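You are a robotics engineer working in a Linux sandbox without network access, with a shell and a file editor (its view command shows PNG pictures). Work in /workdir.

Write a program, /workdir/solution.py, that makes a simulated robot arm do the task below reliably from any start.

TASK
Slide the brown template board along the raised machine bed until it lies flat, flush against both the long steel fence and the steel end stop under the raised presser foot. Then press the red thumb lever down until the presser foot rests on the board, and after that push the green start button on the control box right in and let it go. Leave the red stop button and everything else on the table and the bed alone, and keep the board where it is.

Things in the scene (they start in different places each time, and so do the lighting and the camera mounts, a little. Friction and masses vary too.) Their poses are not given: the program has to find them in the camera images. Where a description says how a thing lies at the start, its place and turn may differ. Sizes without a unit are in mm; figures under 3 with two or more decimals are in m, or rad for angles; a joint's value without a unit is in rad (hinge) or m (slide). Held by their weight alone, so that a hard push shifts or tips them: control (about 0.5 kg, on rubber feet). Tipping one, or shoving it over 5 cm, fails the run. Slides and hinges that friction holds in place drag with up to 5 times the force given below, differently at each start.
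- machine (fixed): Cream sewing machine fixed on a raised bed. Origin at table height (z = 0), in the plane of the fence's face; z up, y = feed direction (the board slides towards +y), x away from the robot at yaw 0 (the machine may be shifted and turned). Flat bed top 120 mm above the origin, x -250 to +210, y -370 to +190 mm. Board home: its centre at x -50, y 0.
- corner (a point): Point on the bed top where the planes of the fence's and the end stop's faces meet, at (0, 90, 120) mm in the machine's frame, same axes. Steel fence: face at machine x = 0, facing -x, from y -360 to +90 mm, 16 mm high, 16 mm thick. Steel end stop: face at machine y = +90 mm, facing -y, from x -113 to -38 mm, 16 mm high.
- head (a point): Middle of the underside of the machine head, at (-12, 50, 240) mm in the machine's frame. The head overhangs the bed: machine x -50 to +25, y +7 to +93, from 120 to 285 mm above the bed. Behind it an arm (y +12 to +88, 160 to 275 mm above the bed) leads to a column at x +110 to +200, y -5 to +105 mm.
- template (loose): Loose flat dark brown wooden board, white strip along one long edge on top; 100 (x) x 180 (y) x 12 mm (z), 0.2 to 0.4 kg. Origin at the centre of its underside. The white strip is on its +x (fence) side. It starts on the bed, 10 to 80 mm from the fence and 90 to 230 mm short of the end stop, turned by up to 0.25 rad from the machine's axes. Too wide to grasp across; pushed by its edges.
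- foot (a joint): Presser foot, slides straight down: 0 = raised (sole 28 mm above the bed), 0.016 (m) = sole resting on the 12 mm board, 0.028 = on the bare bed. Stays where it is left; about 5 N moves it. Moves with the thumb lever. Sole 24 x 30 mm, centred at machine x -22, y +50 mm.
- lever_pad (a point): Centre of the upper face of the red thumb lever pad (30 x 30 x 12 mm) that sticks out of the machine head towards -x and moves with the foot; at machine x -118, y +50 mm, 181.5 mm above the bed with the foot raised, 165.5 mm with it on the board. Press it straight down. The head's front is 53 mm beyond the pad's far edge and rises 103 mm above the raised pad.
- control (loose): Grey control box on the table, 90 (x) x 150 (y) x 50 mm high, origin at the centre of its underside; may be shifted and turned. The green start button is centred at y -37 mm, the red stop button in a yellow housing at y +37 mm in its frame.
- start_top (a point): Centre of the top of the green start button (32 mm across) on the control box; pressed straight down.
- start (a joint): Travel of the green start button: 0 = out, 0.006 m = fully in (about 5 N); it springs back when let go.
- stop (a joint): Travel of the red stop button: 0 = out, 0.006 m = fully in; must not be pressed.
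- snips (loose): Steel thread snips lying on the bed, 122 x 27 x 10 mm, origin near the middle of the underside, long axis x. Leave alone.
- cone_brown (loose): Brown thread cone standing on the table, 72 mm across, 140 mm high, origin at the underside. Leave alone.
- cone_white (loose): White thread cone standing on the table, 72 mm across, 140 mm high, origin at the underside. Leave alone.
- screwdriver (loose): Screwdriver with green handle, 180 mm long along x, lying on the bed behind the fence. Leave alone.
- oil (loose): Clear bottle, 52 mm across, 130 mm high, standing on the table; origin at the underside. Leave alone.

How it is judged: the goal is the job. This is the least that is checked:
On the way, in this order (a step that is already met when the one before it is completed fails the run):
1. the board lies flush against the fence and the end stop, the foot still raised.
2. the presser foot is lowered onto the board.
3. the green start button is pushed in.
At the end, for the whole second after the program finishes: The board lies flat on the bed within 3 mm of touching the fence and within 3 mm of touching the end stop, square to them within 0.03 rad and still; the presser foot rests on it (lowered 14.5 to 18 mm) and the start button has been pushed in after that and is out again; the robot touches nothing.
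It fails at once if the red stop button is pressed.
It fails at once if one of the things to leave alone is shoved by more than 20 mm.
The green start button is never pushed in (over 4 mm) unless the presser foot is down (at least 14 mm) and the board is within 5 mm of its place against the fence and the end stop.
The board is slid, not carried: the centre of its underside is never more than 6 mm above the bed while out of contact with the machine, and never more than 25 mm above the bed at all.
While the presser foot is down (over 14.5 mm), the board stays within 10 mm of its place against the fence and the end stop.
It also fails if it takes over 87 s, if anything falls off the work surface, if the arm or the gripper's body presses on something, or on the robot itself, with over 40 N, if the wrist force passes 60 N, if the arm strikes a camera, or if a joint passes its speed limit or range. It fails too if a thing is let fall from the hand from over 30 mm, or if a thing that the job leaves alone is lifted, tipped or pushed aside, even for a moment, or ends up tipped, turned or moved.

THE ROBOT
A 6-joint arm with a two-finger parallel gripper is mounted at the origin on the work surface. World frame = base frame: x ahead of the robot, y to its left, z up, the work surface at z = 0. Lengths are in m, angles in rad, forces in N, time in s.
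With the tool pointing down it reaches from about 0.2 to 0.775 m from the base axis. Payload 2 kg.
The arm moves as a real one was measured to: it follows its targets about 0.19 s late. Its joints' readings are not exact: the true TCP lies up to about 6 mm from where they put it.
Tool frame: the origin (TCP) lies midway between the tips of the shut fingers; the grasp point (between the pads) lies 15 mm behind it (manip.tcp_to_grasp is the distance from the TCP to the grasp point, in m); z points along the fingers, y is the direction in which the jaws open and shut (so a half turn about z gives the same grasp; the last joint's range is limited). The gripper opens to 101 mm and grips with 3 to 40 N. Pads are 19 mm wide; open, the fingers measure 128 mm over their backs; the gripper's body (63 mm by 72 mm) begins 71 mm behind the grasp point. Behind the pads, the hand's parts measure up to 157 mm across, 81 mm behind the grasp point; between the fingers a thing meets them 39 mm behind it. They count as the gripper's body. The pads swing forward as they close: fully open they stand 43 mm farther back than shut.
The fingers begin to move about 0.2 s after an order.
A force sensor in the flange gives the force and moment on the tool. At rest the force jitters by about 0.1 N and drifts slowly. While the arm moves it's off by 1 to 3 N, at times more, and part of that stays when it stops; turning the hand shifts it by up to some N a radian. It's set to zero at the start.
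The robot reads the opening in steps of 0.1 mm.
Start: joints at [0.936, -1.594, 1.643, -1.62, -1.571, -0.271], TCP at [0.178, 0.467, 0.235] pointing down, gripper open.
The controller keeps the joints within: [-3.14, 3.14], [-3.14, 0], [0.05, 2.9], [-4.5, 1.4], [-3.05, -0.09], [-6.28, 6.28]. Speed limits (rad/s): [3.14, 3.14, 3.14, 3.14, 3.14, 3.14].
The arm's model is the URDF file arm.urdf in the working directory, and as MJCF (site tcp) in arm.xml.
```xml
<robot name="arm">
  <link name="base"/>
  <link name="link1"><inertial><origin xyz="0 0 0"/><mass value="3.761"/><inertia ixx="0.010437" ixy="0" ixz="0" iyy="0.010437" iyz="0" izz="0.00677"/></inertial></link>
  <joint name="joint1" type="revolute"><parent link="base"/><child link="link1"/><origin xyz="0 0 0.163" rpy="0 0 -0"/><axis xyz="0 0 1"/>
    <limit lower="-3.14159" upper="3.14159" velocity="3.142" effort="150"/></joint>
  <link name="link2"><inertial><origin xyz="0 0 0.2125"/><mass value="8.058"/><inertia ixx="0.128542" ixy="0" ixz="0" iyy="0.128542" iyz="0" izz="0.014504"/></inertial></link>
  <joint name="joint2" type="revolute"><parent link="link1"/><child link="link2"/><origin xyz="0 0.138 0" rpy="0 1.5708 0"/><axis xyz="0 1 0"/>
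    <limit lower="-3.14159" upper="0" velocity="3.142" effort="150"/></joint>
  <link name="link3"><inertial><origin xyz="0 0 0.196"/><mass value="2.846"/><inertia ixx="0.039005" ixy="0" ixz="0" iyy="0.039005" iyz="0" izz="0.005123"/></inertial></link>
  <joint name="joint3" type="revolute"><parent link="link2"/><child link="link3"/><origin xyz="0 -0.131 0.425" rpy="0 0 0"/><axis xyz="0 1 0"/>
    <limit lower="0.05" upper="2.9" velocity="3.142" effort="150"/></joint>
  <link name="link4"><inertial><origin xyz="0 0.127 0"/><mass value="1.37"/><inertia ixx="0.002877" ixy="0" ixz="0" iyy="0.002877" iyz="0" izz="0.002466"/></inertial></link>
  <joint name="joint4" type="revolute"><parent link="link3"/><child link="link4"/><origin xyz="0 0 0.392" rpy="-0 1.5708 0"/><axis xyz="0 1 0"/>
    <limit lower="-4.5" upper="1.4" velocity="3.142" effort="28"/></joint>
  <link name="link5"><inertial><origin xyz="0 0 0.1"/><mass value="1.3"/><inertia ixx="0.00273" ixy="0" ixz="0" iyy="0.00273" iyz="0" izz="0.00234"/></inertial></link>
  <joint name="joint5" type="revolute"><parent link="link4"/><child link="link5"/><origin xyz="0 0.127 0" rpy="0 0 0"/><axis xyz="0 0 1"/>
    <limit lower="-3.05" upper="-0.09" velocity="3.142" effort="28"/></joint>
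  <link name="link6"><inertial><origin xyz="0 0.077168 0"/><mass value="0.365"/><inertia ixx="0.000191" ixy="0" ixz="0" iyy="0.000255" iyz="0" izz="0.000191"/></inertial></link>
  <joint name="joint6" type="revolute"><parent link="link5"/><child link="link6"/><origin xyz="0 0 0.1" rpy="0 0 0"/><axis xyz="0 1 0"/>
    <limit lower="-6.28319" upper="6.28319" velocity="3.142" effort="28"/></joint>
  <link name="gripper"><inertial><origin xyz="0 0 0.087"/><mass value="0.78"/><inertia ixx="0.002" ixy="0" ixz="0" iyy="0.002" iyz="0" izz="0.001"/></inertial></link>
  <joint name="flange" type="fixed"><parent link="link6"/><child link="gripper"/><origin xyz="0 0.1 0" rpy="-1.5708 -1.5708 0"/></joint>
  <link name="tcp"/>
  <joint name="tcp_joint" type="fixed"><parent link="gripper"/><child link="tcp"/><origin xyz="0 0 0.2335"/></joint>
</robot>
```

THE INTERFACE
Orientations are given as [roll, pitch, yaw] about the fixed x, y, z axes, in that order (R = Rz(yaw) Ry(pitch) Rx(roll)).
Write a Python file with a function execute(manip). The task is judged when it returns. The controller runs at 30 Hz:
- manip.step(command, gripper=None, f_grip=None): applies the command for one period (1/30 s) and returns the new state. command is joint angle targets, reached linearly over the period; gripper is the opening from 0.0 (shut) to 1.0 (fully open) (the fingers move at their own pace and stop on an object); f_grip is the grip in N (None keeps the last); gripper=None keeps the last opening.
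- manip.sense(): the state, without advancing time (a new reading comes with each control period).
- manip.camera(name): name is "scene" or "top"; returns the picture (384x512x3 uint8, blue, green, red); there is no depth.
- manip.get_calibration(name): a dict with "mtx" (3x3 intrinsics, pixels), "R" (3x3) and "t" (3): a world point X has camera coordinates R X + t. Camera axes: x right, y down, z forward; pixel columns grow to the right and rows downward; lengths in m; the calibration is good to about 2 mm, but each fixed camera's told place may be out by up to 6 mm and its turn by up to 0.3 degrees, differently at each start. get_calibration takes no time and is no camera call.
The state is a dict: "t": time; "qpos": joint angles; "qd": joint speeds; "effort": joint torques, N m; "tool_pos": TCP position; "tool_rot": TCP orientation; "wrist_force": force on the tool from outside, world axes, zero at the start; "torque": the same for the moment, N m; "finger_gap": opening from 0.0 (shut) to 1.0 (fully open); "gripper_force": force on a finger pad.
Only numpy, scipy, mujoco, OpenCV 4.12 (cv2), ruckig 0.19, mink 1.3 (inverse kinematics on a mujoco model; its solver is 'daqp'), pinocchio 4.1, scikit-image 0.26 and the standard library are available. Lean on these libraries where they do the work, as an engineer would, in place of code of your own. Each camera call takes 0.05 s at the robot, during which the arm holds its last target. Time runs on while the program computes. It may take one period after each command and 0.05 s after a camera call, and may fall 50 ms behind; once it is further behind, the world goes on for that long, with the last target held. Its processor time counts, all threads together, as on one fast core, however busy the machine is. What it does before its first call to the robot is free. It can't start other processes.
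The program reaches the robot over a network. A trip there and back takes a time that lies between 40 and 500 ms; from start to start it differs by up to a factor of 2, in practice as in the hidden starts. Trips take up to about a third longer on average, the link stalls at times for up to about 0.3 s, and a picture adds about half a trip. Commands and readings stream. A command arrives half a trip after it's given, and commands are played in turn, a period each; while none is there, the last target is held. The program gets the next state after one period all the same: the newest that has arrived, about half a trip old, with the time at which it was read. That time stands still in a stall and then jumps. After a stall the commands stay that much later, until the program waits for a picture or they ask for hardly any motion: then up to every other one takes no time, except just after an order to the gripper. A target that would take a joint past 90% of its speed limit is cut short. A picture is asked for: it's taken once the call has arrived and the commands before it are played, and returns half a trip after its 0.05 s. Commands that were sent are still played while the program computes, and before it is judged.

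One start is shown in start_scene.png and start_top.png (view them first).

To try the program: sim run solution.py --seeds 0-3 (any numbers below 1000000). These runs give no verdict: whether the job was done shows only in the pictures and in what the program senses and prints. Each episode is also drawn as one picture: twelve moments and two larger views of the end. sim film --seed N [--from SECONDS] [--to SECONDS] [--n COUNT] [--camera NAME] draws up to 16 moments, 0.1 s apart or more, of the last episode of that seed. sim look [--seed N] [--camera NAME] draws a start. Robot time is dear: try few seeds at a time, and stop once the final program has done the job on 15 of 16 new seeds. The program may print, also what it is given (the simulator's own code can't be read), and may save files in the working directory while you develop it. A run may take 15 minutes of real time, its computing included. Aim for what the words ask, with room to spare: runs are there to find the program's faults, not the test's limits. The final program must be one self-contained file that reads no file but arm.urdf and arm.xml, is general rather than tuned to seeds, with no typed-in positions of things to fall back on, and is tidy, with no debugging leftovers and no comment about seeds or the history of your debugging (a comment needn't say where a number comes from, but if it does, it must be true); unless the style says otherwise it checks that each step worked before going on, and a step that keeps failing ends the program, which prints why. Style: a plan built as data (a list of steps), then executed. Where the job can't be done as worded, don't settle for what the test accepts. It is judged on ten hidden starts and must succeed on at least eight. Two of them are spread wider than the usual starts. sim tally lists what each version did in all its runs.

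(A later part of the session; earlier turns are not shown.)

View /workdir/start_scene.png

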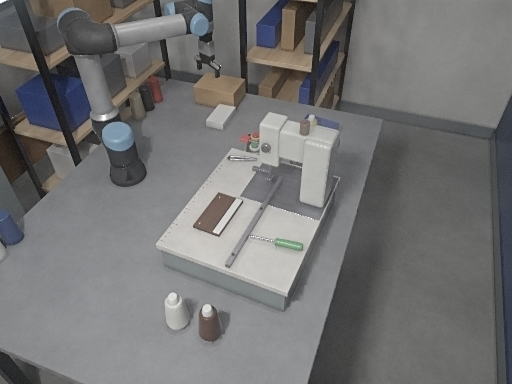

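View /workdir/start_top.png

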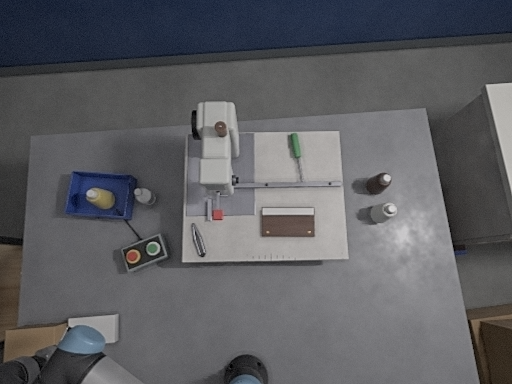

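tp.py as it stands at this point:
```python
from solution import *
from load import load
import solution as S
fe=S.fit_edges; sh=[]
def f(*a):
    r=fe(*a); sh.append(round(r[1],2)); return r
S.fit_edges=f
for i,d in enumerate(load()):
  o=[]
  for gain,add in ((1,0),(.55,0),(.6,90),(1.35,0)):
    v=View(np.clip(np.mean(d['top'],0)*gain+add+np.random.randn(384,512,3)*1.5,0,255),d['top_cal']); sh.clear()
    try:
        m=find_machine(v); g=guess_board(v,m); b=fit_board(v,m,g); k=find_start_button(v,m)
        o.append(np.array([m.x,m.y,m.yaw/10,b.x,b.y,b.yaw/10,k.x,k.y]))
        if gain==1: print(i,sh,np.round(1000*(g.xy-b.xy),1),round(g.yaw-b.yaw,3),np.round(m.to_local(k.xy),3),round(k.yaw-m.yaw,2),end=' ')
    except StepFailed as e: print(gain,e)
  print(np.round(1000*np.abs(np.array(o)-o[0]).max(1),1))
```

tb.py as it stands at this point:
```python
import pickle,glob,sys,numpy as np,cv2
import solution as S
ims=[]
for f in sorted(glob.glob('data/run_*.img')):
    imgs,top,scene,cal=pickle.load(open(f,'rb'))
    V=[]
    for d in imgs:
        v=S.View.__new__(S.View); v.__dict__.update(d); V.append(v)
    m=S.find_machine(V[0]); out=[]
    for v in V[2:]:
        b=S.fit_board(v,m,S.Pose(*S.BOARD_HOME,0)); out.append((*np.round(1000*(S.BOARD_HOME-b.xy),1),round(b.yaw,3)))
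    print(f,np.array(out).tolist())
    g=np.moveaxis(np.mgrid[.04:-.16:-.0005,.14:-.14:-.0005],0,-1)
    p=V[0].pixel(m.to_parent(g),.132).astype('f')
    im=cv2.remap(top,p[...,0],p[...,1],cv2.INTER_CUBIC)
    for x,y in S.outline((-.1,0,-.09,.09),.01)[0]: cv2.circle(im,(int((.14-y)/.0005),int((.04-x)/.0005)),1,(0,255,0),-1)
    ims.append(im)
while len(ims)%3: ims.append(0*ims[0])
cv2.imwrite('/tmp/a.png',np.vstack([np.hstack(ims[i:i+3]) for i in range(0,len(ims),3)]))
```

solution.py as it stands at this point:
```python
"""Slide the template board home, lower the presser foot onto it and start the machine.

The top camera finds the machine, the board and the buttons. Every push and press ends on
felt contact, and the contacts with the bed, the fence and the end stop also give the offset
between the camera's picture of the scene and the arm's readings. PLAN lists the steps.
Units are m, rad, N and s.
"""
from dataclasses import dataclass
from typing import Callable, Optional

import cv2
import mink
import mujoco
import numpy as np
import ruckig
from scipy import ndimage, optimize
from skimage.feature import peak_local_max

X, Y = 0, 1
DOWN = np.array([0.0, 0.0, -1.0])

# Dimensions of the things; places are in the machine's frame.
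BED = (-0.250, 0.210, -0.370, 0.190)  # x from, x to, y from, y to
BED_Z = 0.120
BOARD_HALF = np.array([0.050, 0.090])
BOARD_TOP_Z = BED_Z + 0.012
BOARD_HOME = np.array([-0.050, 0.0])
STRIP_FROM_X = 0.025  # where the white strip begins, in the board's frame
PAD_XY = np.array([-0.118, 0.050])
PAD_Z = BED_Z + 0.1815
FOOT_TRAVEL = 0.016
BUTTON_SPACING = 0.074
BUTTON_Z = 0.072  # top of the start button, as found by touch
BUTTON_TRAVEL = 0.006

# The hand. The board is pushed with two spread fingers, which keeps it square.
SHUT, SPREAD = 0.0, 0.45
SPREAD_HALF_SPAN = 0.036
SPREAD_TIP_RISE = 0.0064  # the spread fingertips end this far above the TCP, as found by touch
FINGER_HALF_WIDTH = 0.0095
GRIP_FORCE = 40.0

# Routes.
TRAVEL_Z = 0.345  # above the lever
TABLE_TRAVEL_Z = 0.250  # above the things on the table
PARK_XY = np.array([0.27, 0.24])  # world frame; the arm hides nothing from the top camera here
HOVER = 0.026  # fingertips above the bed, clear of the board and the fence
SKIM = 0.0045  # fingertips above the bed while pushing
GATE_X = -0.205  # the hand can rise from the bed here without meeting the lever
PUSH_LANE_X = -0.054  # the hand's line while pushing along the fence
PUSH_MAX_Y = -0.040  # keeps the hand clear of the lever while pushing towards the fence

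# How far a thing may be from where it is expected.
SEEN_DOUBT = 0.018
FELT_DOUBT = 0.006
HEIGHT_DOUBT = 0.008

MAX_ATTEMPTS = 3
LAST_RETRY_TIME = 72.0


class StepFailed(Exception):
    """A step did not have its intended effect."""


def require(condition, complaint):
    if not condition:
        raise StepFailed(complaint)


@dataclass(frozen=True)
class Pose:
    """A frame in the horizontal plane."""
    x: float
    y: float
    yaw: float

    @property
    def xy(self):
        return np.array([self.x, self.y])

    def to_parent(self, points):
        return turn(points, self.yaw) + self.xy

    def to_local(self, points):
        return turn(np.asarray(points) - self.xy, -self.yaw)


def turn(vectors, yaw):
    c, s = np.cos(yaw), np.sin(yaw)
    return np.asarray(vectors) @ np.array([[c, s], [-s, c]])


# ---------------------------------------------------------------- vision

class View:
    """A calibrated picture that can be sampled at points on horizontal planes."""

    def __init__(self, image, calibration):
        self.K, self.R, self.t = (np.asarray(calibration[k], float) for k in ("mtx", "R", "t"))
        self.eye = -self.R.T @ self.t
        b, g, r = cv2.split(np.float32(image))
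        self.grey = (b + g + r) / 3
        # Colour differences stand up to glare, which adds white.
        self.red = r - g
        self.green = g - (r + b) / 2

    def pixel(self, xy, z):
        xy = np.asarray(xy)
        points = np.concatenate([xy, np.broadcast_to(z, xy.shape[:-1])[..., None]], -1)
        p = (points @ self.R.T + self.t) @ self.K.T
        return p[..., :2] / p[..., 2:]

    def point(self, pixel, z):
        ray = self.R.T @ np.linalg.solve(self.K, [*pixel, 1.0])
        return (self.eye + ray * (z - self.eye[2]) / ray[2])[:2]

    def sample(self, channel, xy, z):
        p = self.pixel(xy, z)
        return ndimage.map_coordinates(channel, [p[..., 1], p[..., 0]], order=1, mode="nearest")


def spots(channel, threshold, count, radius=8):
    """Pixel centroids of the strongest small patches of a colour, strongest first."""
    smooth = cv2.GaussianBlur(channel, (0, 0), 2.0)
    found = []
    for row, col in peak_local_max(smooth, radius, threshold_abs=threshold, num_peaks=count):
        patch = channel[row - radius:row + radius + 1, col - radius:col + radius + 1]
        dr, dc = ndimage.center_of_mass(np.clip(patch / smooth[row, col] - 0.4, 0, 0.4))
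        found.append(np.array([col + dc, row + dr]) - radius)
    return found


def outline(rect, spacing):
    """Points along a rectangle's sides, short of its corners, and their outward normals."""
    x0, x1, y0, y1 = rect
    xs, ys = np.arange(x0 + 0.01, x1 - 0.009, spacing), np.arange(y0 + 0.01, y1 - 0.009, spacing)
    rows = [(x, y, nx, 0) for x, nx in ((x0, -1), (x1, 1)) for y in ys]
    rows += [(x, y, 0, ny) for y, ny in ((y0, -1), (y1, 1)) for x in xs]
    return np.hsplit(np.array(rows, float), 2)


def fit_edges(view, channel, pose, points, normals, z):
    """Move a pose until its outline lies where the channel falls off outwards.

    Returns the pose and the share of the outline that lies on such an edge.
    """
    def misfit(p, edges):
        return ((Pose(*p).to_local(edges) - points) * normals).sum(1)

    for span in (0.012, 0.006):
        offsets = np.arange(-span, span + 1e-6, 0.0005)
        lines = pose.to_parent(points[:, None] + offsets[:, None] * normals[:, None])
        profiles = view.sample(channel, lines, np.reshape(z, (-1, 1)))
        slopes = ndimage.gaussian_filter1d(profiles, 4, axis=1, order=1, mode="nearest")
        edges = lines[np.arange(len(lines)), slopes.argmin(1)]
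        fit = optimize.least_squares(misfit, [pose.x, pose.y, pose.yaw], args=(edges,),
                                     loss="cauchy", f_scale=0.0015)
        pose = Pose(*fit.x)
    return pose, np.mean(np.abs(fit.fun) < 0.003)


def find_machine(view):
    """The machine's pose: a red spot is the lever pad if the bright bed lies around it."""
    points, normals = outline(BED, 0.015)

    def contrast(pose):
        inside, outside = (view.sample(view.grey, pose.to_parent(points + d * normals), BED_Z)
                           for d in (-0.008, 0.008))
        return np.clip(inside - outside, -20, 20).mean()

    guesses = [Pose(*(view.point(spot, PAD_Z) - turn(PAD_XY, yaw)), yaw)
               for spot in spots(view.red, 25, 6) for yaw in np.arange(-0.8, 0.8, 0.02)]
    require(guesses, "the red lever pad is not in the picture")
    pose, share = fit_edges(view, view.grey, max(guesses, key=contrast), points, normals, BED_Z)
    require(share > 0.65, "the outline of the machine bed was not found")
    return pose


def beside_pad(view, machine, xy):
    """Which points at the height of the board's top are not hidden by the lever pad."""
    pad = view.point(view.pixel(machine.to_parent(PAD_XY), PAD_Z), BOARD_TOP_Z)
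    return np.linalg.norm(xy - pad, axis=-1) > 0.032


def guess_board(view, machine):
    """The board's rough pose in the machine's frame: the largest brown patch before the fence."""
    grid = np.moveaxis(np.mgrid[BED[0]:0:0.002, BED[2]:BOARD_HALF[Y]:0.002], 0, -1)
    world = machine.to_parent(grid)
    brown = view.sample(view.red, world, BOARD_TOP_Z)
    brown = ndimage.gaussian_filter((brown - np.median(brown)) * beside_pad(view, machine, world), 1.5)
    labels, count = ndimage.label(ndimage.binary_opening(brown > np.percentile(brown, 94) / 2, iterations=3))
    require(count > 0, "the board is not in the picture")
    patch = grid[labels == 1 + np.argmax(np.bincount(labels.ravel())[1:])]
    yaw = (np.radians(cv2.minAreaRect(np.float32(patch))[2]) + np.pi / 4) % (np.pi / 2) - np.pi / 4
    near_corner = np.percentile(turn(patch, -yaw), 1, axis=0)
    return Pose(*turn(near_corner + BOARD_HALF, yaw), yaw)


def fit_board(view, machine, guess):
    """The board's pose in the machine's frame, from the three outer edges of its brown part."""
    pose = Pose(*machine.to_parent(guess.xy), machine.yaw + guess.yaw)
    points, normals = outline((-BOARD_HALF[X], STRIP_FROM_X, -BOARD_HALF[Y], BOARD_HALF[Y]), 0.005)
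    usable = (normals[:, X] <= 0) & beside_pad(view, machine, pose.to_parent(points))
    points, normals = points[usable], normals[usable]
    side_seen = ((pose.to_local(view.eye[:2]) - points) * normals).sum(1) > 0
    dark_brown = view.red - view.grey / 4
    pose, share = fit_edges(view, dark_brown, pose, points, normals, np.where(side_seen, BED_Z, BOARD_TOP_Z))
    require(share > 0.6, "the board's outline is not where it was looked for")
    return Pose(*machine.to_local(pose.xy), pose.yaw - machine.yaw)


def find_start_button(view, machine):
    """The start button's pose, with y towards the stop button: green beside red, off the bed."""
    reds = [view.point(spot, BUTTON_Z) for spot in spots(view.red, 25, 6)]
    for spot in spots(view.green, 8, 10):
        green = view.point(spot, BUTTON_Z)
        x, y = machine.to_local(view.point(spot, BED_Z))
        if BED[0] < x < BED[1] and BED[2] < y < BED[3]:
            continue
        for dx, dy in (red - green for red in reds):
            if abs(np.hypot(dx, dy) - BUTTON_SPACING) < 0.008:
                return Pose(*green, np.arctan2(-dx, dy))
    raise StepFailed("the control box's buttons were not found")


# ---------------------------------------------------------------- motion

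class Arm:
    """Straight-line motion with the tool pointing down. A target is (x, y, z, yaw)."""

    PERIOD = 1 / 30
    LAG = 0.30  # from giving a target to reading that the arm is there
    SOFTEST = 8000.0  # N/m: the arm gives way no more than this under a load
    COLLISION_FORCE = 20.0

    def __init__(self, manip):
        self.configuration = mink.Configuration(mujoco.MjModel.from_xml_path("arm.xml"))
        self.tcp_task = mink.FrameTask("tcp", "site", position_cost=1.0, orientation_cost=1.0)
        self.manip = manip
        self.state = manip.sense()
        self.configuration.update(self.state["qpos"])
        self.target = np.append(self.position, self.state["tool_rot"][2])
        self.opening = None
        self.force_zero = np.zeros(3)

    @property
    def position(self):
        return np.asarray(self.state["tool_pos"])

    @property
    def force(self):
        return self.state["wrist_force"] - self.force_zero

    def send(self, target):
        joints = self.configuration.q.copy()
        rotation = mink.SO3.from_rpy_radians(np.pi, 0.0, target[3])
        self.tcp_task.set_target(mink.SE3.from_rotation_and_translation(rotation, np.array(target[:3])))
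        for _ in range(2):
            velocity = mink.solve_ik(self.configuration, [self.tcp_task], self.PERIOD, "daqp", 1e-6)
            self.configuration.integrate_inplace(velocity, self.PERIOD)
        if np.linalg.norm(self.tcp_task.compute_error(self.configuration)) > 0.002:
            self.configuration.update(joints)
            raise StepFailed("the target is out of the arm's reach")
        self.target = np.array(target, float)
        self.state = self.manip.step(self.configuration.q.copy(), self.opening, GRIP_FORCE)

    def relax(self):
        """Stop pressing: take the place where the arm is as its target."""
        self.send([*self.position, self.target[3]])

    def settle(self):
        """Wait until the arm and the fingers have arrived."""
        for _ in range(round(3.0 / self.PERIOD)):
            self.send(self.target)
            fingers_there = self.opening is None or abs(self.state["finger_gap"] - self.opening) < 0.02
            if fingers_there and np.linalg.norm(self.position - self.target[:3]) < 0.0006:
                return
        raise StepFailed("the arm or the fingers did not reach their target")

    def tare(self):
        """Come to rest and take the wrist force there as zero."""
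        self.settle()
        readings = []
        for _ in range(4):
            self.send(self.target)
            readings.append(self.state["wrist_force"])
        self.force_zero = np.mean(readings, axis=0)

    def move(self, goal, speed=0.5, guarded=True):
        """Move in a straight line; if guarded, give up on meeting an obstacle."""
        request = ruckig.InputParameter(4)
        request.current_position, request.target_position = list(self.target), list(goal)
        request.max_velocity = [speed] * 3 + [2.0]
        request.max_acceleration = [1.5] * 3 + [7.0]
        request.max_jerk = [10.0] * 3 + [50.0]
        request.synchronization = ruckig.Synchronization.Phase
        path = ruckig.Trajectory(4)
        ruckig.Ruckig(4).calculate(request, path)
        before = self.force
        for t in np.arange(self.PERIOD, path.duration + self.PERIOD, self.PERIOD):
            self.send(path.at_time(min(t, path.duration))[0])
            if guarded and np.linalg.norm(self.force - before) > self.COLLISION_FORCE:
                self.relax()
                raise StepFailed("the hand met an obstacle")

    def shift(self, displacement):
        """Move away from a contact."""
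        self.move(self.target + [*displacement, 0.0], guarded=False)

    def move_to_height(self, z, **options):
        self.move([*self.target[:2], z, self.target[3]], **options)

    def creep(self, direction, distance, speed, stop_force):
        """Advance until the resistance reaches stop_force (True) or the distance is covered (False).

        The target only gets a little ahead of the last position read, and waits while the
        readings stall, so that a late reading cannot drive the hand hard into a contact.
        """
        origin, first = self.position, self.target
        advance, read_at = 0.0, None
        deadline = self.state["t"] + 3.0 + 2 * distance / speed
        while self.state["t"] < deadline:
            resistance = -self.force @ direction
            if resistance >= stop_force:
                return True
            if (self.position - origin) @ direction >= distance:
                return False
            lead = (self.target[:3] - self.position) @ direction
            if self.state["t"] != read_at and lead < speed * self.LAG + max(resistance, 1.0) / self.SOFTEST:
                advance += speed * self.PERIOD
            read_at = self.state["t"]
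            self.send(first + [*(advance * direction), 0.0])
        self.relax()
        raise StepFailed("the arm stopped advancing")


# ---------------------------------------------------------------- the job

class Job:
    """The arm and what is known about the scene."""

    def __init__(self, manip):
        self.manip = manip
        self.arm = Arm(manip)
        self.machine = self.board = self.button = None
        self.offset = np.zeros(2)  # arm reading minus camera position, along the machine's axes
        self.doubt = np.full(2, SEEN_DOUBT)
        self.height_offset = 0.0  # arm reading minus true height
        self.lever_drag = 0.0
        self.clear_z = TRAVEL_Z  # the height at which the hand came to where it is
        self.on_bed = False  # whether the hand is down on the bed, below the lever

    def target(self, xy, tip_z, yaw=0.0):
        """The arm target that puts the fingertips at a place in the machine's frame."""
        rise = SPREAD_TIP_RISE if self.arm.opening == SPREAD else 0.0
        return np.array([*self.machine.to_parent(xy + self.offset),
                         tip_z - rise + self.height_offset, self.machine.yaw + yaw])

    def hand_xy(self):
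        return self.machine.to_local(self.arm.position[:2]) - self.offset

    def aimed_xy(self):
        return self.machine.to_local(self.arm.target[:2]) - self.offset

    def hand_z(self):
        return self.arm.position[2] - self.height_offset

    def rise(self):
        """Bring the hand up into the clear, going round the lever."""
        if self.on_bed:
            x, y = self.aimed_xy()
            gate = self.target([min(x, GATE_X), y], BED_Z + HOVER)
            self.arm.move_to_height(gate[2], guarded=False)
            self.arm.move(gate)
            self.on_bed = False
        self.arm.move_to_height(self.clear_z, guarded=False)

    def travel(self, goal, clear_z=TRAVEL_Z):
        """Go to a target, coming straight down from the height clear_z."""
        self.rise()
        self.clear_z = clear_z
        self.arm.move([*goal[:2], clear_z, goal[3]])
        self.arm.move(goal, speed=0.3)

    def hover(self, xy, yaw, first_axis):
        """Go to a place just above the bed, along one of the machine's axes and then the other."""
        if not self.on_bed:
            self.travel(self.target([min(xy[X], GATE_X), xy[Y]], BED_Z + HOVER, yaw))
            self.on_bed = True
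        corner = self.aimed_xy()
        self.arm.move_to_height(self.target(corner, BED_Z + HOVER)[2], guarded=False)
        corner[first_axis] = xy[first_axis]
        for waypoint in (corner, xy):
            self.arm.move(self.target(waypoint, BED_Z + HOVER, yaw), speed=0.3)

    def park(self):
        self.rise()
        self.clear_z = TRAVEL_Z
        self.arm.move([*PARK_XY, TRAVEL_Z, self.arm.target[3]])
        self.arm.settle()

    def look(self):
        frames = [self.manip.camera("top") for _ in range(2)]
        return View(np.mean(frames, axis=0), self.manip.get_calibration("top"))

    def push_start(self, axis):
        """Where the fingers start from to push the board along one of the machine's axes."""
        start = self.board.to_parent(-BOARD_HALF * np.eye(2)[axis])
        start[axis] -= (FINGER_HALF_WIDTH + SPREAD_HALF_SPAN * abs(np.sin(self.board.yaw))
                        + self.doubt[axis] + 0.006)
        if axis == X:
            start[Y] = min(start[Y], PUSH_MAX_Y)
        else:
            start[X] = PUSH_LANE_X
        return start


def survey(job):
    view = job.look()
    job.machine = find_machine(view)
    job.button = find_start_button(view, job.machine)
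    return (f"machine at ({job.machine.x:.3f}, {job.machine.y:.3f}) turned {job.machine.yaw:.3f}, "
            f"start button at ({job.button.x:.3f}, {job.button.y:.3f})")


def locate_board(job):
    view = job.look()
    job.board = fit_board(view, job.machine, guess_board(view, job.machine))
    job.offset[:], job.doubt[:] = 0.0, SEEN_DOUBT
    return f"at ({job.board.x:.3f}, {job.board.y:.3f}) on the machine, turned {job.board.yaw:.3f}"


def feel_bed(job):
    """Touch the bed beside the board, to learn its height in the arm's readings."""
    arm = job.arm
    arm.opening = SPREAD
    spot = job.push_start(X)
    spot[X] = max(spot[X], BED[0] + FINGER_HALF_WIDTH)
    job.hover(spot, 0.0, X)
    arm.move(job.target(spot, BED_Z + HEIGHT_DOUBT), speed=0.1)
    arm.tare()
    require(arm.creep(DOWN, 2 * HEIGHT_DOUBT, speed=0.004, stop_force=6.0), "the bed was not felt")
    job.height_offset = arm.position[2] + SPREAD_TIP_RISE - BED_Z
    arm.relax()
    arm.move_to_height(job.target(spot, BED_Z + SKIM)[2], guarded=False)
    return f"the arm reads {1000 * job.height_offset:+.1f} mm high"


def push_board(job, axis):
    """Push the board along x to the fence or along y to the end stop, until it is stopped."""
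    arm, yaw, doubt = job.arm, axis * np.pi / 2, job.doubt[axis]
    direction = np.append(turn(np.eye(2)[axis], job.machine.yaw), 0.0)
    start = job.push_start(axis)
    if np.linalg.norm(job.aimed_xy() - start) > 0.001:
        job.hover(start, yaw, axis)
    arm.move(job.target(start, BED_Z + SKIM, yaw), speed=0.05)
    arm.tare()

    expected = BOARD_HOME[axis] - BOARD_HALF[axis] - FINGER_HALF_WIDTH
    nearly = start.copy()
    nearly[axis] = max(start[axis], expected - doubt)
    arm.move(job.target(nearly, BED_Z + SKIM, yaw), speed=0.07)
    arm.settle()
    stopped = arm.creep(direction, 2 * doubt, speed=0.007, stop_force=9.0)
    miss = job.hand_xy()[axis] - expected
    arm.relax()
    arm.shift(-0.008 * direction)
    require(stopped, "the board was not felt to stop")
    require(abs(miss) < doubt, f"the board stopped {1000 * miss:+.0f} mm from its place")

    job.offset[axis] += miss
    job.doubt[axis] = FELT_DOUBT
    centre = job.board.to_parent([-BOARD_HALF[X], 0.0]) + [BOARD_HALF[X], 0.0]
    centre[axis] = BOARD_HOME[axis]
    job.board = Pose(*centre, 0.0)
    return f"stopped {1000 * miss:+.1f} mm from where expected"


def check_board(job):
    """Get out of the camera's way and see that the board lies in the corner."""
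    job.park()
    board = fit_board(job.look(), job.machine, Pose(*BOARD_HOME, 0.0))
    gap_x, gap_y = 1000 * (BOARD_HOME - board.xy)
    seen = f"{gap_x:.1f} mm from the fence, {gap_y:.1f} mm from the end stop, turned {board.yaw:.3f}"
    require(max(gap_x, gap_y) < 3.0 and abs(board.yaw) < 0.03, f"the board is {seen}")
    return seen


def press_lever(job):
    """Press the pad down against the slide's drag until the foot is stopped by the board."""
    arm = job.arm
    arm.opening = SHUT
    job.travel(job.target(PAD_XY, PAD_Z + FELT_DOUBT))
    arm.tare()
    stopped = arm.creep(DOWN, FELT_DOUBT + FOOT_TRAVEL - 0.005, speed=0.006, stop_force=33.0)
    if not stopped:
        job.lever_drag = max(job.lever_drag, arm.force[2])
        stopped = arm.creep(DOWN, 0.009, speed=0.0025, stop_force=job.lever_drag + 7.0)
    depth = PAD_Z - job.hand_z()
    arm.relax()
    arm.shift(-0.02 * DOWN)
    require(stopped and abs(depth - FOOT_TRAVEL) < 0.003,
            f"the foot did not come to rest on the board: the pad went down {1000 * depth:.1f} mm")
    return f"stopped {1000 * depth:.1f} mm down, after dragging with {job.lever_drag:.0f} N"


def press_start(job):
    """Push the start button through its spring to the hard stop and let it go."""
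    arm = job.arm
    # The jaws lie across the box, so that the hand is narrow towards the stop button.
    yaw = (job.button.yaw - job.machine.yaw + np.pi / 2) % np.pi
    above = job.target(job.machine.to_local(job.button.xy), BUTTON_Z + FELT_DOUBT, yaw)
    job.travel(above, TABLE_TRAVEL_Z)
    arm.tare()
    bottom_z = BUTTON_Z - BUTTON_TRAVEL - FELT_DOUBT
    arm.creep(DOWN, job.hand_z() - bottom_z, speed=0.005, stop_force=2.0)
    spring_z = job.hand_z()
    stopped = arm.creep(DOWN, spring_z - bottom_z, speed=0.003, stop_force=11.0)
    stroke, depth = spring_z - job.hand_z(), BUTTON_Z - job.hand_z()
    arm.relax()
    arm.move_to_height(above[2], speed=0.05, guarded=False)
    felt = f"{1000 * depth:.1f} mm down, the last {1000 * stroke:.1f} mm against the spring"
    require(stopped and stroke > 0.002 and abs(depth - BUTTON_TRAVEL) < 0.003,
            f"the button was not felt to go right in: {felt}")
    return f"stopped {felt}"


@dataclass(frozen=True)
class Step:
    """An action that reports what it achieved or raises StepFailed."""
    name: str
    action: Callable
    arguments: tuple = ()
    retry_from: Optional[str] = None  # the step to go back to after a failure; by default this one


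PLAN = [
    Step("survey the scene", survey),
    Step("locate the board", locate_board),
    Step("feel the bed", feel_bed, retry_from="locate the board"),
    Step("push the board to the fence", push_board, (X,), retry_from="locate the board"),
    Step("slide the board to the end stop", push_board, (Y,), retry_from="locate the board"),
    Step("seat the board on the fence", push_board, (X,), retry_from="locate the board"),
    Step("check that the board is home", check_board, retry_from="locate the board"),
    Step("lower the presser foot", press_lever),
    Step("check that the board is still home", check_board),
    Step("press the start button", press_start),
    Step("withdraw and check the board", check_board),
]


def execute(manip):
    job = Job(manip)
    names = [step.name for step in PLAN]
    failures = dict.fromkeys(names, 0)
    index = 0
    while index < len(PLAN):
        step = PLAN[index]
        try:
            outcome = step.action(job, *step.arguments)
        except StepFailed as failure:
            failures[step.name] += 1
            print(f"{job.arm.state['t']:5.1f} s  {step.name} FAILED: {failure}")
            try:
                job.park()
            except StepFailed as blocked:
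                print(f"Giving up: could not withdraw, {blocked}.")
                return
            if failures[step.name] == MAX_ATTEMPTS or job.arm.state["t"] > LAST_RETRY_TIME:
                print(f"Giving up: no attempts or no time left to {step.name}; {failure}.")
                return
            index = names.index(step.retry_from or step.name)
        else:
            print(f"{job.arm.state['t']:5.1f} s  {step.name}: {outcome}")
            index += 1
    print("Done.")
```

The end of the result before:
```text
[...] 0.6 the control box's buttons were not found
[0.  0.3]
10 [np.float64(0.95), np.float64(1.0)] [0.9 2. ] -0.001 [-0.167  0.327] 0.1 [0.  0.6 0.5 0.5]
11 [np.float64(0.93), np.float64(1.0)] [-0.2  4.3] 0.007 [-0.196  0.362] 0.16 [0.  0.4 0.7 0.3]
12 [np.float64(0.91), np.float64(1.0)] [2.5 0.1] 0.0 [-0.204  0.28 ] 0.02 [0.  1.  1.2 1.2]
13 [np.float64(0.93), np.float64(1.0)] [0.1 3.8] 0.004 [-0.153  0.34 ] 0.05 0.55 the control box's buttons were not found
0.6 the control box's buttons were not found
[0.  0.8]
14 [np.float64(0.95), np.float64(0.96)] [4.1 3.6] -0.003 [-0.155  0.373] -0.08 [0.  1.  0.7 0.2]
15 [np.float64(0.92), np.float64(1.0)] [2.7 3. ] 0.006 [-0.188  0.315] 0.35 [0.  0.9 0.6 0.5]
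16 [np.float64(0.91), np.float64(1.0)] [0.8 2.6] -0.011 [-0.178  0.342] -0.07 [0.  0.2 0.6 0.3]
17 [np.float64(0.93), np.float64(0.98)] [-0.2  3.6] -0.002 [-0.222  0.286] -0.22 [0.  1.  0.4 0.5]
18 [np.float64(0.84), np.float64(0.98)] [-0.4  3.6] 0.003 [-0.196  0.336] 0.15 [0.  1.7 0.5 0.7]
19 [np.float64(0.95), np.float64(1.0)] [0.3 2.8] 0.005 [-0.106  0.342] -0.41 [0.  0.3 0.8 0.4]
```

```bash
cd /workdir; python - <<'E'
s=open('solution.py').read()
s=s.replace("self.green = g - (r + b) / 2","self.green = g - np.maximum(r, b)")
s=s.replace("for spot in spots(view.red, 25, 6) for yaw","for spot in spots(view.red, 15, 8) for yaw")
s=s.replace("for spot in spots(view.red, 25, 6)]","for spot in spots(view.red, 15, 20)]")
s=s.replace("spots(view.green, 8, 10)","spots(view.green, 4, 20)")
open('solution.py','w').write(s)
E
python tp.py | sed 's/np.float64//g'
cat > clr.py <<'E'
import numpy as np,mujoco,solution as S
class M:
    def sense(s): return dict(qpos=np.array([0.936,-1.594,1.643,-1.62,-1.571,-0.271]),tool_pos=np.array([.178,.467,.235]),tool_rot=[np.pi,0,1.207],wrist_force=np.zeros(3))
    def step(s,q,*a): return s.sense()
r=np.random.default_rng(0); res={'button':[],'lever':[],'stop':[],'seat':[]}
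boxes=[((-.05,.007,.24),(.025,.093,.405)),((.025,.012,.28),(.2,.088,.44)),((.11,-.005,.12),(.2,.13,.4)),((-.133,.035,.28),(-.05,.065,.302))]
for i in range(60):
    m=S.Pose(.62+.13*r.uniform(-1,1),.17*r.uniform(-1,1),.13*r.uniform(-1,1))
    for k,p,z in(('button',(r.uniform(-.24,-.07),r.uniform(.26,.39)),.066),('lever',S.PAD_XY,.285),('stop',(-.054,-.1),.118),('seat',(-.11,-.04),.118)):
        a=S.Arm(M()); a.move([*m.to_parent(p),z,0]); d=a.configuration.data
        P=lambda n:d.body(n).xpos.copy(); ax=d.body('link4').xmat.reshape(3,3)[:,1]
        segs=[(P('link3'),P('link4')),(P('link4')-.01*ax,P('link5')),(P('link5'),P('link6')),(P('link6'),P('gripper'))]
        pts=np.vstack([np.linspace(u,v,12) for u,v in segs]); pts[:,:2]=m.to_local(pts[:,:2])
        res[k].append(min(np.linalg.norm(pts-np.clip(pts,lo,hi),axis=1).min() for lo,hi in boxes))
for k,v in res.items(): print(k,np.round(np.sort(v)[:5],3))
E
python clr.py
```

```bash
cd /workdir; cat solution.py devtail.py > dev.py; sim run dev.py --seeds 2,3,7,19 2>&1 || true
```

```text
0 [(0.93), (1.0)] [-0.2  4. ] 0.002 [-0.162  0.324] -0.11 [0.  1.6 0.4 0.3]
1 [(0.93), (1.0)] [-0.2  2.9] 0.004 [-0.185  0.336] 0.16 [0.  0.8 0.6 0.7]
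2 [(0.94), (0.98)] [0.7 2.7] 0.033 [-0.196  0.316] -0.13 [0.  1.4 0.6 0.5]
3 [(0.92), (1.0)] [0.9 3.7] -0.007 [-0.162  0.328] 0.14 [0.  0.4 0.4 0.2]
4 [(0.93), (1.0)] [-0.3  2.9] -0.014 [-0.17   0.305] -0.27 [0.  0.8 0.5 0.4]
5 [(0.96), (0.98)] [0.4 4.2] 0.002 [-0.197  0.361] 0.2 [0.  0.7 1.  0.4]
6 [(0.95), (1.0)] [1. 3.] -0.008 [-0.198  0.311] 0.28 [0.  0.4 0.3 0.2]
7 [(0.93), (0.98)] [0.5 2. ] 0.043 [-0.183  0.362] 0.12 [0.  0.3 0.6 0.5]
8 [(0.93), (1.0)] [1.4 1.6] -0.001 [-0.182  0.335] -0.12 [0.  0.5 0.2 0.4]
9 [(0.95), (1.0)] [-0.6  3.7] 0.004 [-0.192  0.346] 0.36 [0.  1.  0.5 0.6]
10 [(0.96), (0.98)] [1.  1.6] -0.003 [-0.167  0.328] 0.11 [0.  0.6 0.4 0.3]
11 [(0.93), (1.0)] [-0.4  4.6] -0.006 [-0.196  0.362] 0.17 [0.  0.3 0.4 0.3]
12 [(0.92), (0.91)] [2.4 2. ] 0.017 [-0.203  0.28 ] 0.03 [0.  0.8 0.8 0.4]
13 [(0.95), (1.0)] [0.3 3.1] 0.007 [-0.153  0.341] 0.03 [0.  0.7 0.7 0.9]
14 [(0.94), (0.96)] [4.1 3.5] -0.02 [-0.155  0.373] -0.08 [0.  1.1 1.3 0.4]
15 [(0.92), (0.98)] [2.5 3.6] 0.018 [-0.188  0.316] 0.35 [0.  0.7 0.8 0.5]
16 [(0.93), (0.96)] [0.7 2.6] -0.001 [-0.178  0.342] -0.07 [0.  0.4 0.4 0.4]
17 [(0.95), (1.0)] [-0.2  3.9] 0.011 [-0.222  0.286] -0.22 [0.  0.8 0.3 0.3]
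18 [(0.92), (1.0)] [-0.5  3. ] 0.003 [-0.196  0.338] 0.15 [0.  1.7 1.7 1.1]
19 [(0.96), (0.95)] [0.2 2.9] -0.011 [-0.106  0.341] -0.41 [0.  0.6 0.6 0.7]
button [0.058 0.061 0.076 0.079 0.107]
lever [0.132 0.132 0.132 0.132 0.132]
stop [0.091 0.096 0.097 0.098 0.098]
seat [0.076 0.076 0.076 0.076 0.076]
```

```text
seed 2: ran (51.8 s, 0.38 s of it while the program computed)
  peaks (forces smoothed over 0.04 s; joint_speed as a share of its limit): {'wrist_N': 23.3, 'joint_speed': 0.71}
  printed:
      0.0 s  survey the scene: machine at (0.688, 0.067) turned -0.067, start button at (0.527, 0.414)
      0.0 s  locate the board: at (-0.102, -0.134) on the machine, turned -0.222
      7.0 s  feel the bed: the arm reads +3.6 mm high
     11.6 s  push the board to the fence: stopped -4.3 mm from where expected
     21.0 s  slide the board to the end stop: stopped +0.9 mm from where expected
     26.5 s  seat the board on the fence: stopped -0.5 mm from where expected
     29.8 s  check that the board is home: -1.2 mm from the fence, -0.1 mm from the end stop, turned -0.006
     38.3 s  lower the presser foot: stopped 15.8 mm down, after dragging with 11 N
     40.3 s  check that the board is still home: -1.1 mm from the fence, -0.2 mm from the end stop, turned -0.005
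     47.5 s  press the start button: stopped 5.0 mm down, the last 6.0 mm against the spring
     49.8 s  withdraw and check the board: -1.1 mm from the fence, -0.3 mm from the end stop, turned -0.006
    Done.
    /workdir/data/run_688_67.pk
seed 3: ran (52.21 s, 0.41 s of it while the program computed)
  peaks (forces smoothed over 0.04 s; joint_speed as a share of its limit): {'wrist_N': 21.09, 'joint_speed': 0.71}
  printed:
      0.0 s  survey the scene: machine at (0.657, 0.112) turned -0.071, start button at (0.484, 0.441)
      0.0 s  locate the board: at (-0.115, -0.210) on the machine, turned -0.152
      6.8 s  feel the bed: the arm reads +3.4 mm high
     12.1 s  push the board to the fence: stopped -0.7 mm from where expected
     22.9 s  slide the board to the end stop: stopped +4.9 mm from where expected
     28.3 s  seat the board on the fence: stopped -0.4 mm from where expected
     31.6 s  check that the board is home: -0.0 mm from the fence, -0.5 mm from the end stop, turned -0.001
     39.5 s  lower the presser foot: stopped 15.7 mm down, after dragging with 11 N
     41.5 s  check that the board is still home: -0.0 mm from the fence, -0.7 mm from the end stop, turned -0.001
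     48.0 s  press the start button: stopped 4.9 mm down, the last 5.0 mm against the spring
     50.2 s  withdraw and check the board: -0.1 mm from the fence, -0.4 mm from the end stop, turned -0.000
    Done.
    /workdir/data/run_657_112.pk
seed 7: ran (51.93 s, 0.38 s of it while the program computed)
  peaks (forces smoothed over 0.04 s; joint_speed as a share of its limit): {'wrist_N': 22.24, 'joint_speed': 0.69}
  printed:
      0.0 s  survey the scene: machine at (0.700, -0.119) turned -0.053, start button at (0.537, 0.252)
      0.0 s  locate the board: at (-0.121, -0.114) on the machine, turned 0.140
      6.8 s  feel the bed: the arm reads +3.8 mm high
     12.4 s  push the board to the fence: stopped -0.3 mm from where expected
     21.5 s  slide the board to the end stop: stopped +1.7 mm from where expected
     26.9 s  seat the board on the fence: stopped +0.0 mm from where expected
     30.6 s  check that the board is home: 0.0 mm from the fence, -0.3 mm from the end stop, turned -0.001
     38.6 s  lower the presser foot: stopped 16.0 mm down, after dragging with 11 N
     40.6 s  check that the board is still home: 0.0 mm from the fence, -0.3 mm from the end stop, turned 0.001
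     47.7 s  press the start button: stopped 5.7 mm down, the last 6.1 mm against the spring
     50.0 s  withdraw and check the board: 0.1 mm from the fence, -0.4 mm from the end stop, turned 0.001
    Done.
    /workdir/data/run_700_-119.pk
seed 19: ran (51.87 s, 0.38 s of it while the program computed)
  peaks (forces smoothed over 0.04 s; joint_speed as a share of its limit): {'wrist_N': 20.24, 'joint_speed': 0.67}
  printed:
      0.0 s  survey the scene: machine at (0.709, -0.101) turned 0.081, start button at (0.576, 0.230)
      0.0 s  locate the board: at (-0.104, -0.205) on the machine, turned -0.085
      7.3 s  feel the bed: the arm reads +4.3 mm high
     11.5 s  push the board to the fence: stopped -5.7 mm from where expected
     21.2 s  slide the board to the end stop: stopped -3.7 mm from where expected
     26.7 s  seat the board on the fence: stopped +0.3 mm from where expected
     30.4 s  check that the board is home: -0.6 mm from the fence, -0.5 mm from the end stop, turned -0.004
     38.6 s  lower the presser foot: stopped 16.4 mm down, after dragging with 10 N
     40.7 s  check that the board is still home: -0.6 mm from the fence, -0.4 mm from the end stop, turned -0.003
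     47.5 s  press the start button: stopped 6.0 mm down, the last 5.9 mm against the spring
     49.8 s  withdraw and check the board: -0.6 mm from the fence, -0.5 mm from the end stop, turned -0.003
    Done.
    /workdir/data/run_709_-101.pk
seed 2 drawn, picture: /workdir/pics/film_27_2.png
seed 3 drawn, picture: /workdir/pics/film_27_3.png
seed 7 drawn, picture: /workdir/pics/film_27_7.png
seed 19 drawn, picture: /workdir/pics/film_27_19.png
4 run
```

```bash
cd /workdir; cat > mg.py <<'E'
import pickle,glob,numpy as np,itertools
for f in sorted(glob.glob('data/run_*.pk')):
    x,y,yaw,L=pickle.load(open(f,'rb')); out=[]; pk={}
    for i in range(1,len(L)):
        if L[i-1][0]=='push_board.tare' and L[i][0]!='push_board.tare':
            j=next(k for k in range(i,len(L)) if L[k][2]['gripper_force']>0.1)
            out.append(round(1000*np.linalg.norm(L[j][2]['tool_pos']-L[i][2]['tool_pos'])))
    for k,g in itertools.groupby(L,lambda l:l[0].split('.')[0]):
        g=list(g); pk[k+str(len(pk))]=(round(max(np.linalg.norm(l[2]['wrist_force']) for l in g)),round(max(l[2]['gripper_force'] for l in g),1))
    t=np.array([l[2]['t'] for l in L]); print(f,'free run before contact',out,pk,'max gap',np.round(np.sort(np.diff(t))[-6:],2))
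E
python mg.py; sim film --seed 19 --from 13 --to 28 --n 16 --camera scene
```

```text
data/run_574_51.pk free run before contact [20, 24, 11] {'feel_bed0': (15, 7.4), 'push_board1': (24, 11.2), 'check_board2': (8, 0.0), 'press_lever3': (17, 8.5), 'check_board4': (10, 0.0), 'press_start5': (18, 7.9), 'check_board6': (5, 0.0)} max gap [0.21 0.24 0.27 0.28 0.32 0.37]
data/run_652_-19.pk free run before contact [31, 18, 11] {'feel_bed0': (16, 6.2), 'push_board1': (23, 8.7), 'check_board2': (7, 0.0), 'press_lever3': (26, 11.7), 'check_board4': (6, 0.0), 'press_start5': (17, 7.3), 'check_board6': (4, 0.0)} max gap [0.07 0.08 0.12 0.14 0.29 0.29]
data/run_657_112.pk free run before contact [25, 32, 11] {'feel_bed0': (15, 6.9), 'push_board1': (23, 9.6), 'check_board2': (4, 0.0), 'press_lever3': (21, 10.3), 'check_board4': (4, 0.0), 'press_start5': (16, 7.4), 'check_board6': (3, 0.9)} max gap [0.06 0.08 0.12 0.12 0.3  0.46]
data/run_688_67.pk free run before contact [20, 30, 11] {'feel_bed0': (15, 6.7), 'push_board1': (25, 9.9), 'check_board2': (4, 0.0), 'press_lever3': (24, 11.2), 'check_board4': (4, 0.0), 'press_start5': (15, 7.2), 'check_board6': (3, 1.2)} max gap [0.19 0.19 0.23 0.26 0.32 0.41]
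data/run_700_-119.pk free run before contact [29, 27, 12] {'feel_bed0': (14, 5.8), 'push_board1': (23, 10.4), 'check_board2': (6, 0.0), 'press_lever3': (21, 10.2), 'check_board4': (5, 0.0), 'press_start5': (16, 7.5), 'check_board6': (4, 0.0)} max gap [0.11 0.16 0.25 0.26 0.27 0.28]
data/run_709_-101.pk free run before contact [22, 18, 12] {'feel_bed0': (12, 5.6), 'push_board1': (20, 9.1), 'check_board2': (3, 0.0), 'press_lever3': (20, 10.0), 'check_board4': (4, 0.0), 'press_start5': (16, 7.5), 'check_board6': (3, 0.0)} max gap [0.09 0.13 0.14 0.23 0.28 0.28]
picture: /workdir/pics/part_0_19.png
```

View /workdir/pics/part_0_19.png

```bash
cd /workdir; python tb.py >/dev/null
```

View /tmp/a.png

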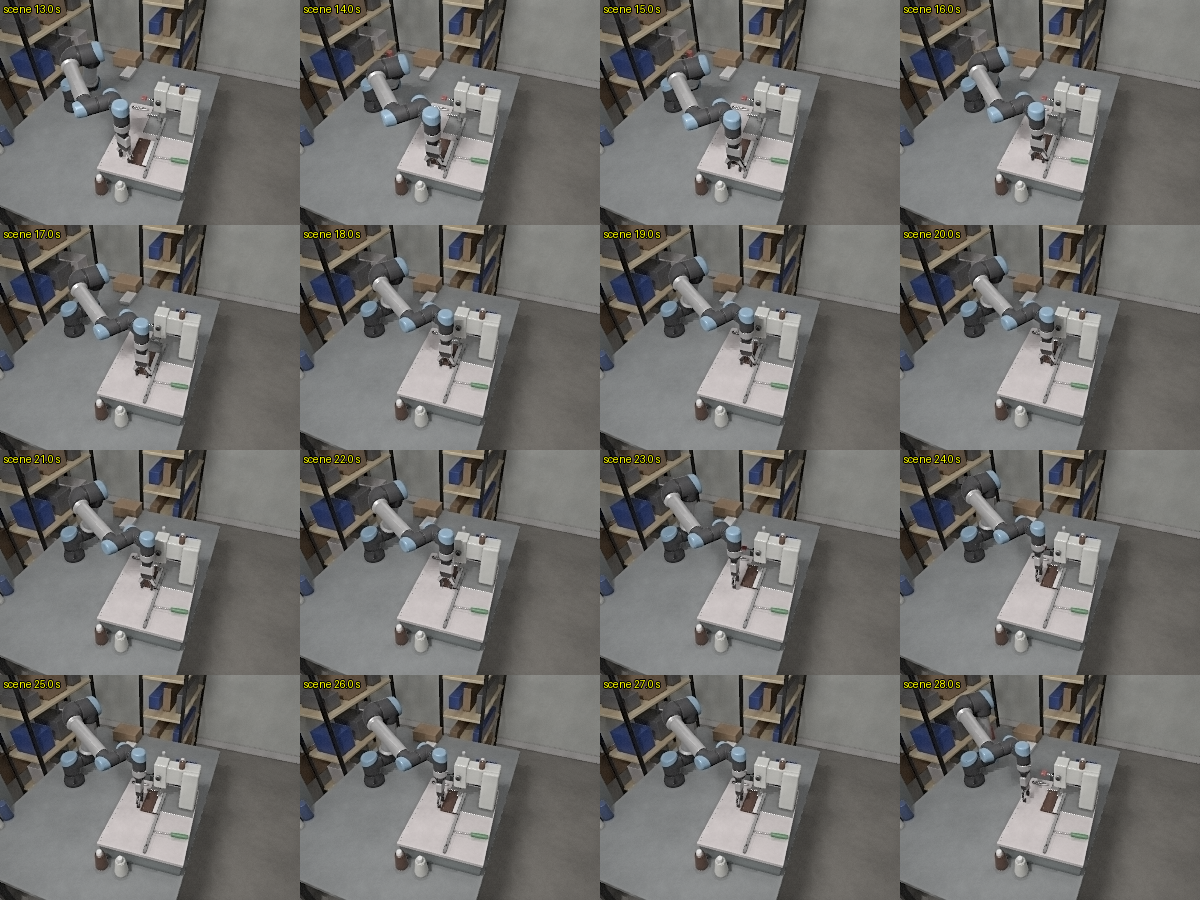

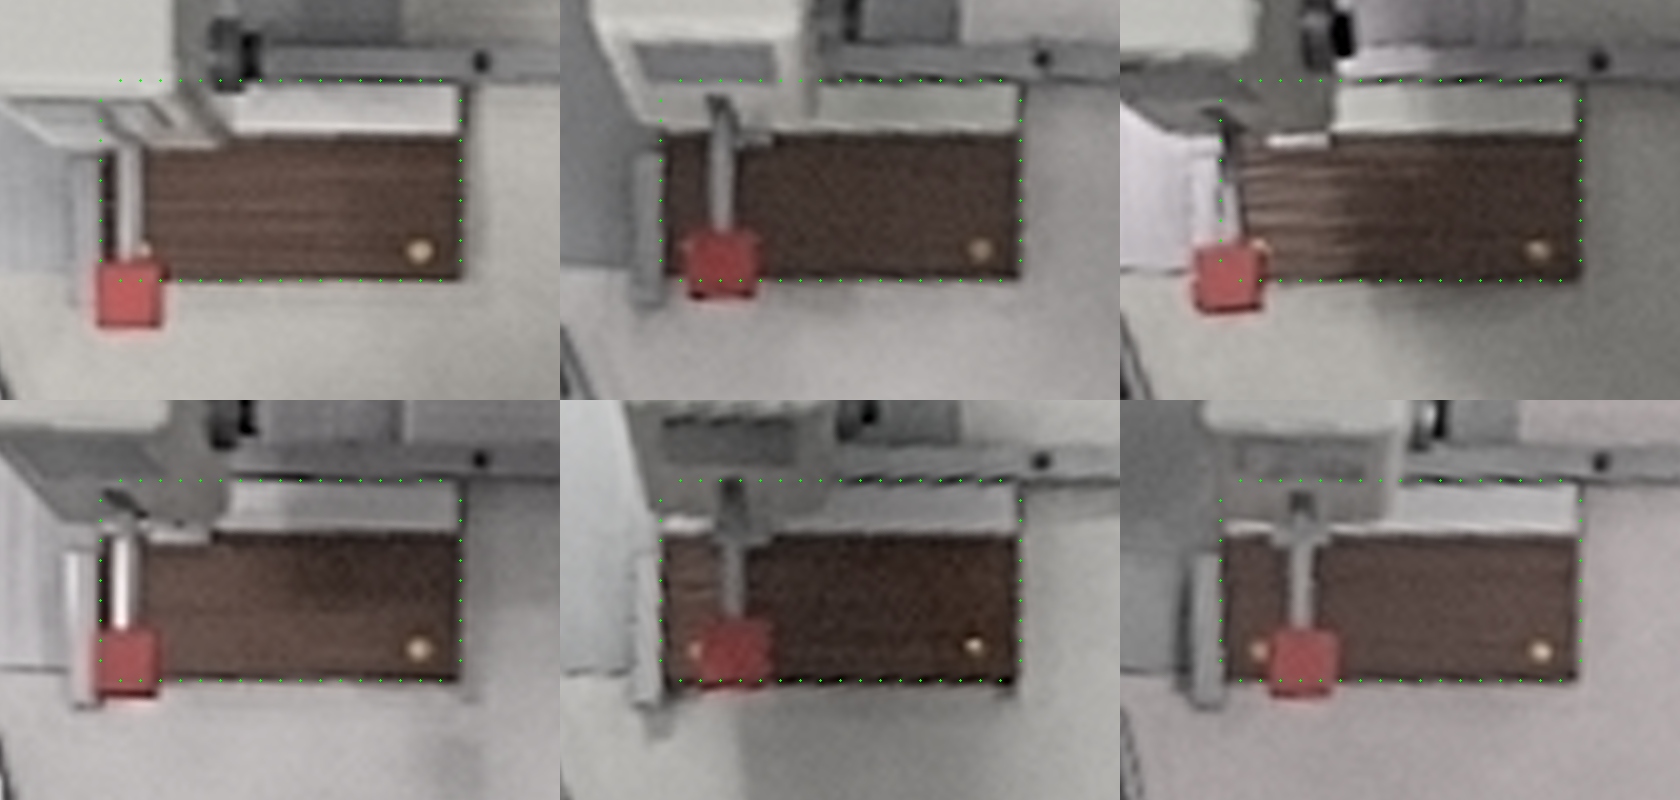

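```bash
cd /workdir; python - <<'E'
s=open('solution.py').read()
def rep(a,b):
    global s
    assert s.count(a)==1,(s.count(a),a)
    s=s.replace(a,b)
rep('''    def shift(self, displacement):
        """Move away from a contact."""
        self.move(self.target + [*displacement, 0.0], guarded=False)
''','''    def back_off(self, displacement):
        """Leave a contact."""
        self.relax()
        self.move(self.target + [*displacement, 0.0], speed=0.08, guarded=False)
        self.settle()
''')
rep('''        request.current_position, request.target_position = list(self.target), list(goal)
''','''        start = self.target
        request.target_position = list(np.round(goal - start, 6))
''')
rep("self.send(path.at_time(min(t, path.duration))[0])","self.send(start + path.at_time(min(t, path.duration))[0])")
rep('''        origin, first = self.position, self.target
        advance, read_at = 0.0, None
''','''        start, advance, read_at = self.target, 0.0, None
''')
rep("(self.position - origin) @ direction >= distance","(self.position - start[:3]) @ direction >= distance")
rep("self.send(first + [*(advance * direction), 0.0])","self.send(start + [*(advance * direction), 0.0])")
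rep('''    arm.relax()
    arm.move_to_height(job.target(spot, BED_Z + SKIM)[2], guarded=False)
''','''    arm.back_off(-SKIM * DOWN)
''')
rep('''speed=0.07)
    arm.settle()
''','''speed=0.07)
''')
rep('''    arm.relax()
    arm.shift(-0.008 * direction)
''','''    arm.back_off(-0.006 * direction)
''')
rep('''    arm.relax()
    arm.shift(-0.02 * DOWN)
''','''    arm.back_off(-0.006 * DOWN)
''')
rep("arm.creep(DOWN, 0.009, speed=0.0025","arm.creep(DOWN, 0.008, speed=0.0025")
rep('''    arm.relax()
    arm.move_to_height(above[2], speed=0.05, guarded=False)
''','''    arm.back_off(-2 * BUTTON_TRAVEL * DOWN)
''')
rep('''    above = job.target(job.machine.to_local(job.button.xy), BUTTON_Z + FELT_DOUBT, yaw)
    job.travel(above, TABLE_TRAVEL_Z)
''','''    xy = job.machine.to_local(job.button.xy)
    job.travel(job.target(xy, BUTTON_Z + FELT_DOUBT, yaw), TABLE_TRAVEL_Z)
''')
rep('''    def move_to_height(self, z, **options):
        self.move([*self.target[:2], z, self.target[3]], **options)
''','''    def lift_to(self, z):
        self.move([*self.target[:2], z, self.target[3]], guarded=False)
''')
import re
s=re.sub(r'move_to_height\((.*), guarded=False\)',r'lift_to(\1)',s)
open('solution.py','w').write(s)
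E
grep -n "move_to_height\|lift_to\|shift" solution.py
python - <<'E'
import numpy as np,ruckig
r=np.random.default_rng(0);bad=0
for i in range(100000):
    q=ruckig.InputParameter(4); q.target_position=list(np.round(r.normal(size=4)*10.**r.integers(-8,1,4),6))
    q.max_velocity=[r.choice([.05,.07,.08,.1,.3,.5])]*3+[2.];q.max_acceleration=[1.5]*3+[7.];q.max_jerk=[10.]*3+[50.];q.synchronization=ruckig.Synchronization.Phase
    t=ruckig.Trajectory(4)
    try:
        ruckig.Ruckig(4).calculate(q,t); assert np.allclose(t.at_time(t.duration)[0],q.target_position,atol=1e-7)
    except Exception as e: bad+=1
print('bad',bad)
E
cat > inj1.py <<'E'

import dataclasses
def _once(i):
    st=PLAN[i]; n=[0]
    def act(job,*a):
        r=st.action(job,*a); n[0]+=1
        if n[0]==1: raise StepFailed('injected after: '+r)
        return r
    PLAN[i]=dataclasses.replace(st,action=act)
E
(cat solution.py inj1.py; echo "_once(5)"; cat devtail.py) > dev1.py; (cat solution.py inj1.py; echo "_once(7);_once(9)"; cat devtail.py) > dev2.py; sim run dev1.py --seeds 12; sim run dev2.py --seeds 13
```

```text
314:    def lift_to(self, z):
376:            self.arm.lift_to(gate[2])
379:        self.arm.lift_to(self.clear_z)
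394:        self.arm.lift_to(self.target(corner, BED_Z + HOVER)[2])
bad 0
seed 12: ran (77.68 s, 0.12 s of it while the program computed)
  peaks (forces smoothed over 0.04 s; joint_speed as a share of its limit): {'wrist_N': 21.34, 'joint_speed': 0.71}
  printed:
      0.0 s  survey the scene: machine at (0.567, 0.055) turned -0.055, start button at (0.379, 0.345)
      0.0 s  locate the board: at (-0.116, -0.190) on the machine, turned -0.190
      6.9 s  feel the bed: the arm reads +3.1 mm high
     12.3 s  push the board to the fence: stopped +2.1 mm from where expected
     21.7 s  slide the board to the end stop: stopped -3.6 mm from where expected
     27.1 s  seat the board on the fence FAILED: injected after: stopped -0.7 mm from where expected
     30.5 s  locate the board: at (-0.051, 0.000) on the machine, turned -0.026
     37.0 s  feel the bed: the arm reads +3.2 mm high
     41.4 s  push the board to the fence: stopped +1.4 mm from where expected
     48.3 s  slide the board to the end stop: stopped -3.6 mm from where expected
     53.7 s  seat the board on the fence: stopped +0.1 mm from where expected
     57.0 s  check that the board is home: 0.8 mm from the fence, -0.2 mm from the end stop, turned -0.027
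     64.8 s  lower the presser foot: stopped 15.9 mm down, after dragging with 10 N
     66.6 s  check that the board is still home: 0.8 mm from the fence, -0.2 mm from the end stop, turned -0.026
     73.8 s  press the start button: stopped 5.5 mm down, the last 5.1 mm against the spring
     75.8 s  withdraw and check the board: 0.8 mm from the fence, -0.3 mm from the end stop, turned -0.024
    Done.
    /workdir/data/run_567_55.pk
seed 12 drawn, picture: /workdir/pics/film_28_12.png
1 run
seed 13: ran (70.71 s, 0.2 s of it while the program computed)
  peaks (forces smoothed over 0.04 s; joint_speed as a share of its limit): {'wrist_N': 21.26, 'joint_speed': 0.69}
  printed:
      0.0 s  survey the scene: machine at (0.687, -0.051) turned -0.032, start button at (0.544, 0.293)
      0.0 s  locate the board: at (-0.131, -0.178) on the machine, turned 0.163
      6.9 s  feel the bed: the arm reads +3.7 mm high
     11.3 s  push the board to the fence: stopped -7.5 mm from where expected
     20.8 s  slide the board to the end stop: stopped -4.7 mm from where expected
     26.4 s  seat the board on the fence: stopped -0.3 mm from where expected
     30.0 s  check that the board is home: -0.2 mm from the fence, 0.0 mm from the end stop, turned 0.010
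     38.1 s  lower the presser foot FAILED: injected after: stopped 16.0 mm down, after dragging with 11 N
     48.4 s  lower the presser foot: stopped 16.0 mm down, after dragging with 11 N
     50.5 s  check that the board is still home: -0.1 mm from the fence, 0.1 mm from the end stop, turned 0.010
     57.4 s  press the start button FAILED: injected after: stopped 5.5 mm down, the last 5.0 mm against the spring
     66.5 s  press the start button: stopped 5.5 mm down, the last 4.4 mm against the spring
     68.8 s  withdraw and check the board: -0.2 mm from the fence, 0.2 mm from the end stop, turned 0.009
    Done.
    /workdir/data/run_687_-51.pk
seed 13 drawn, picture: /workdir/pics/film_29_13.png
1 run
```

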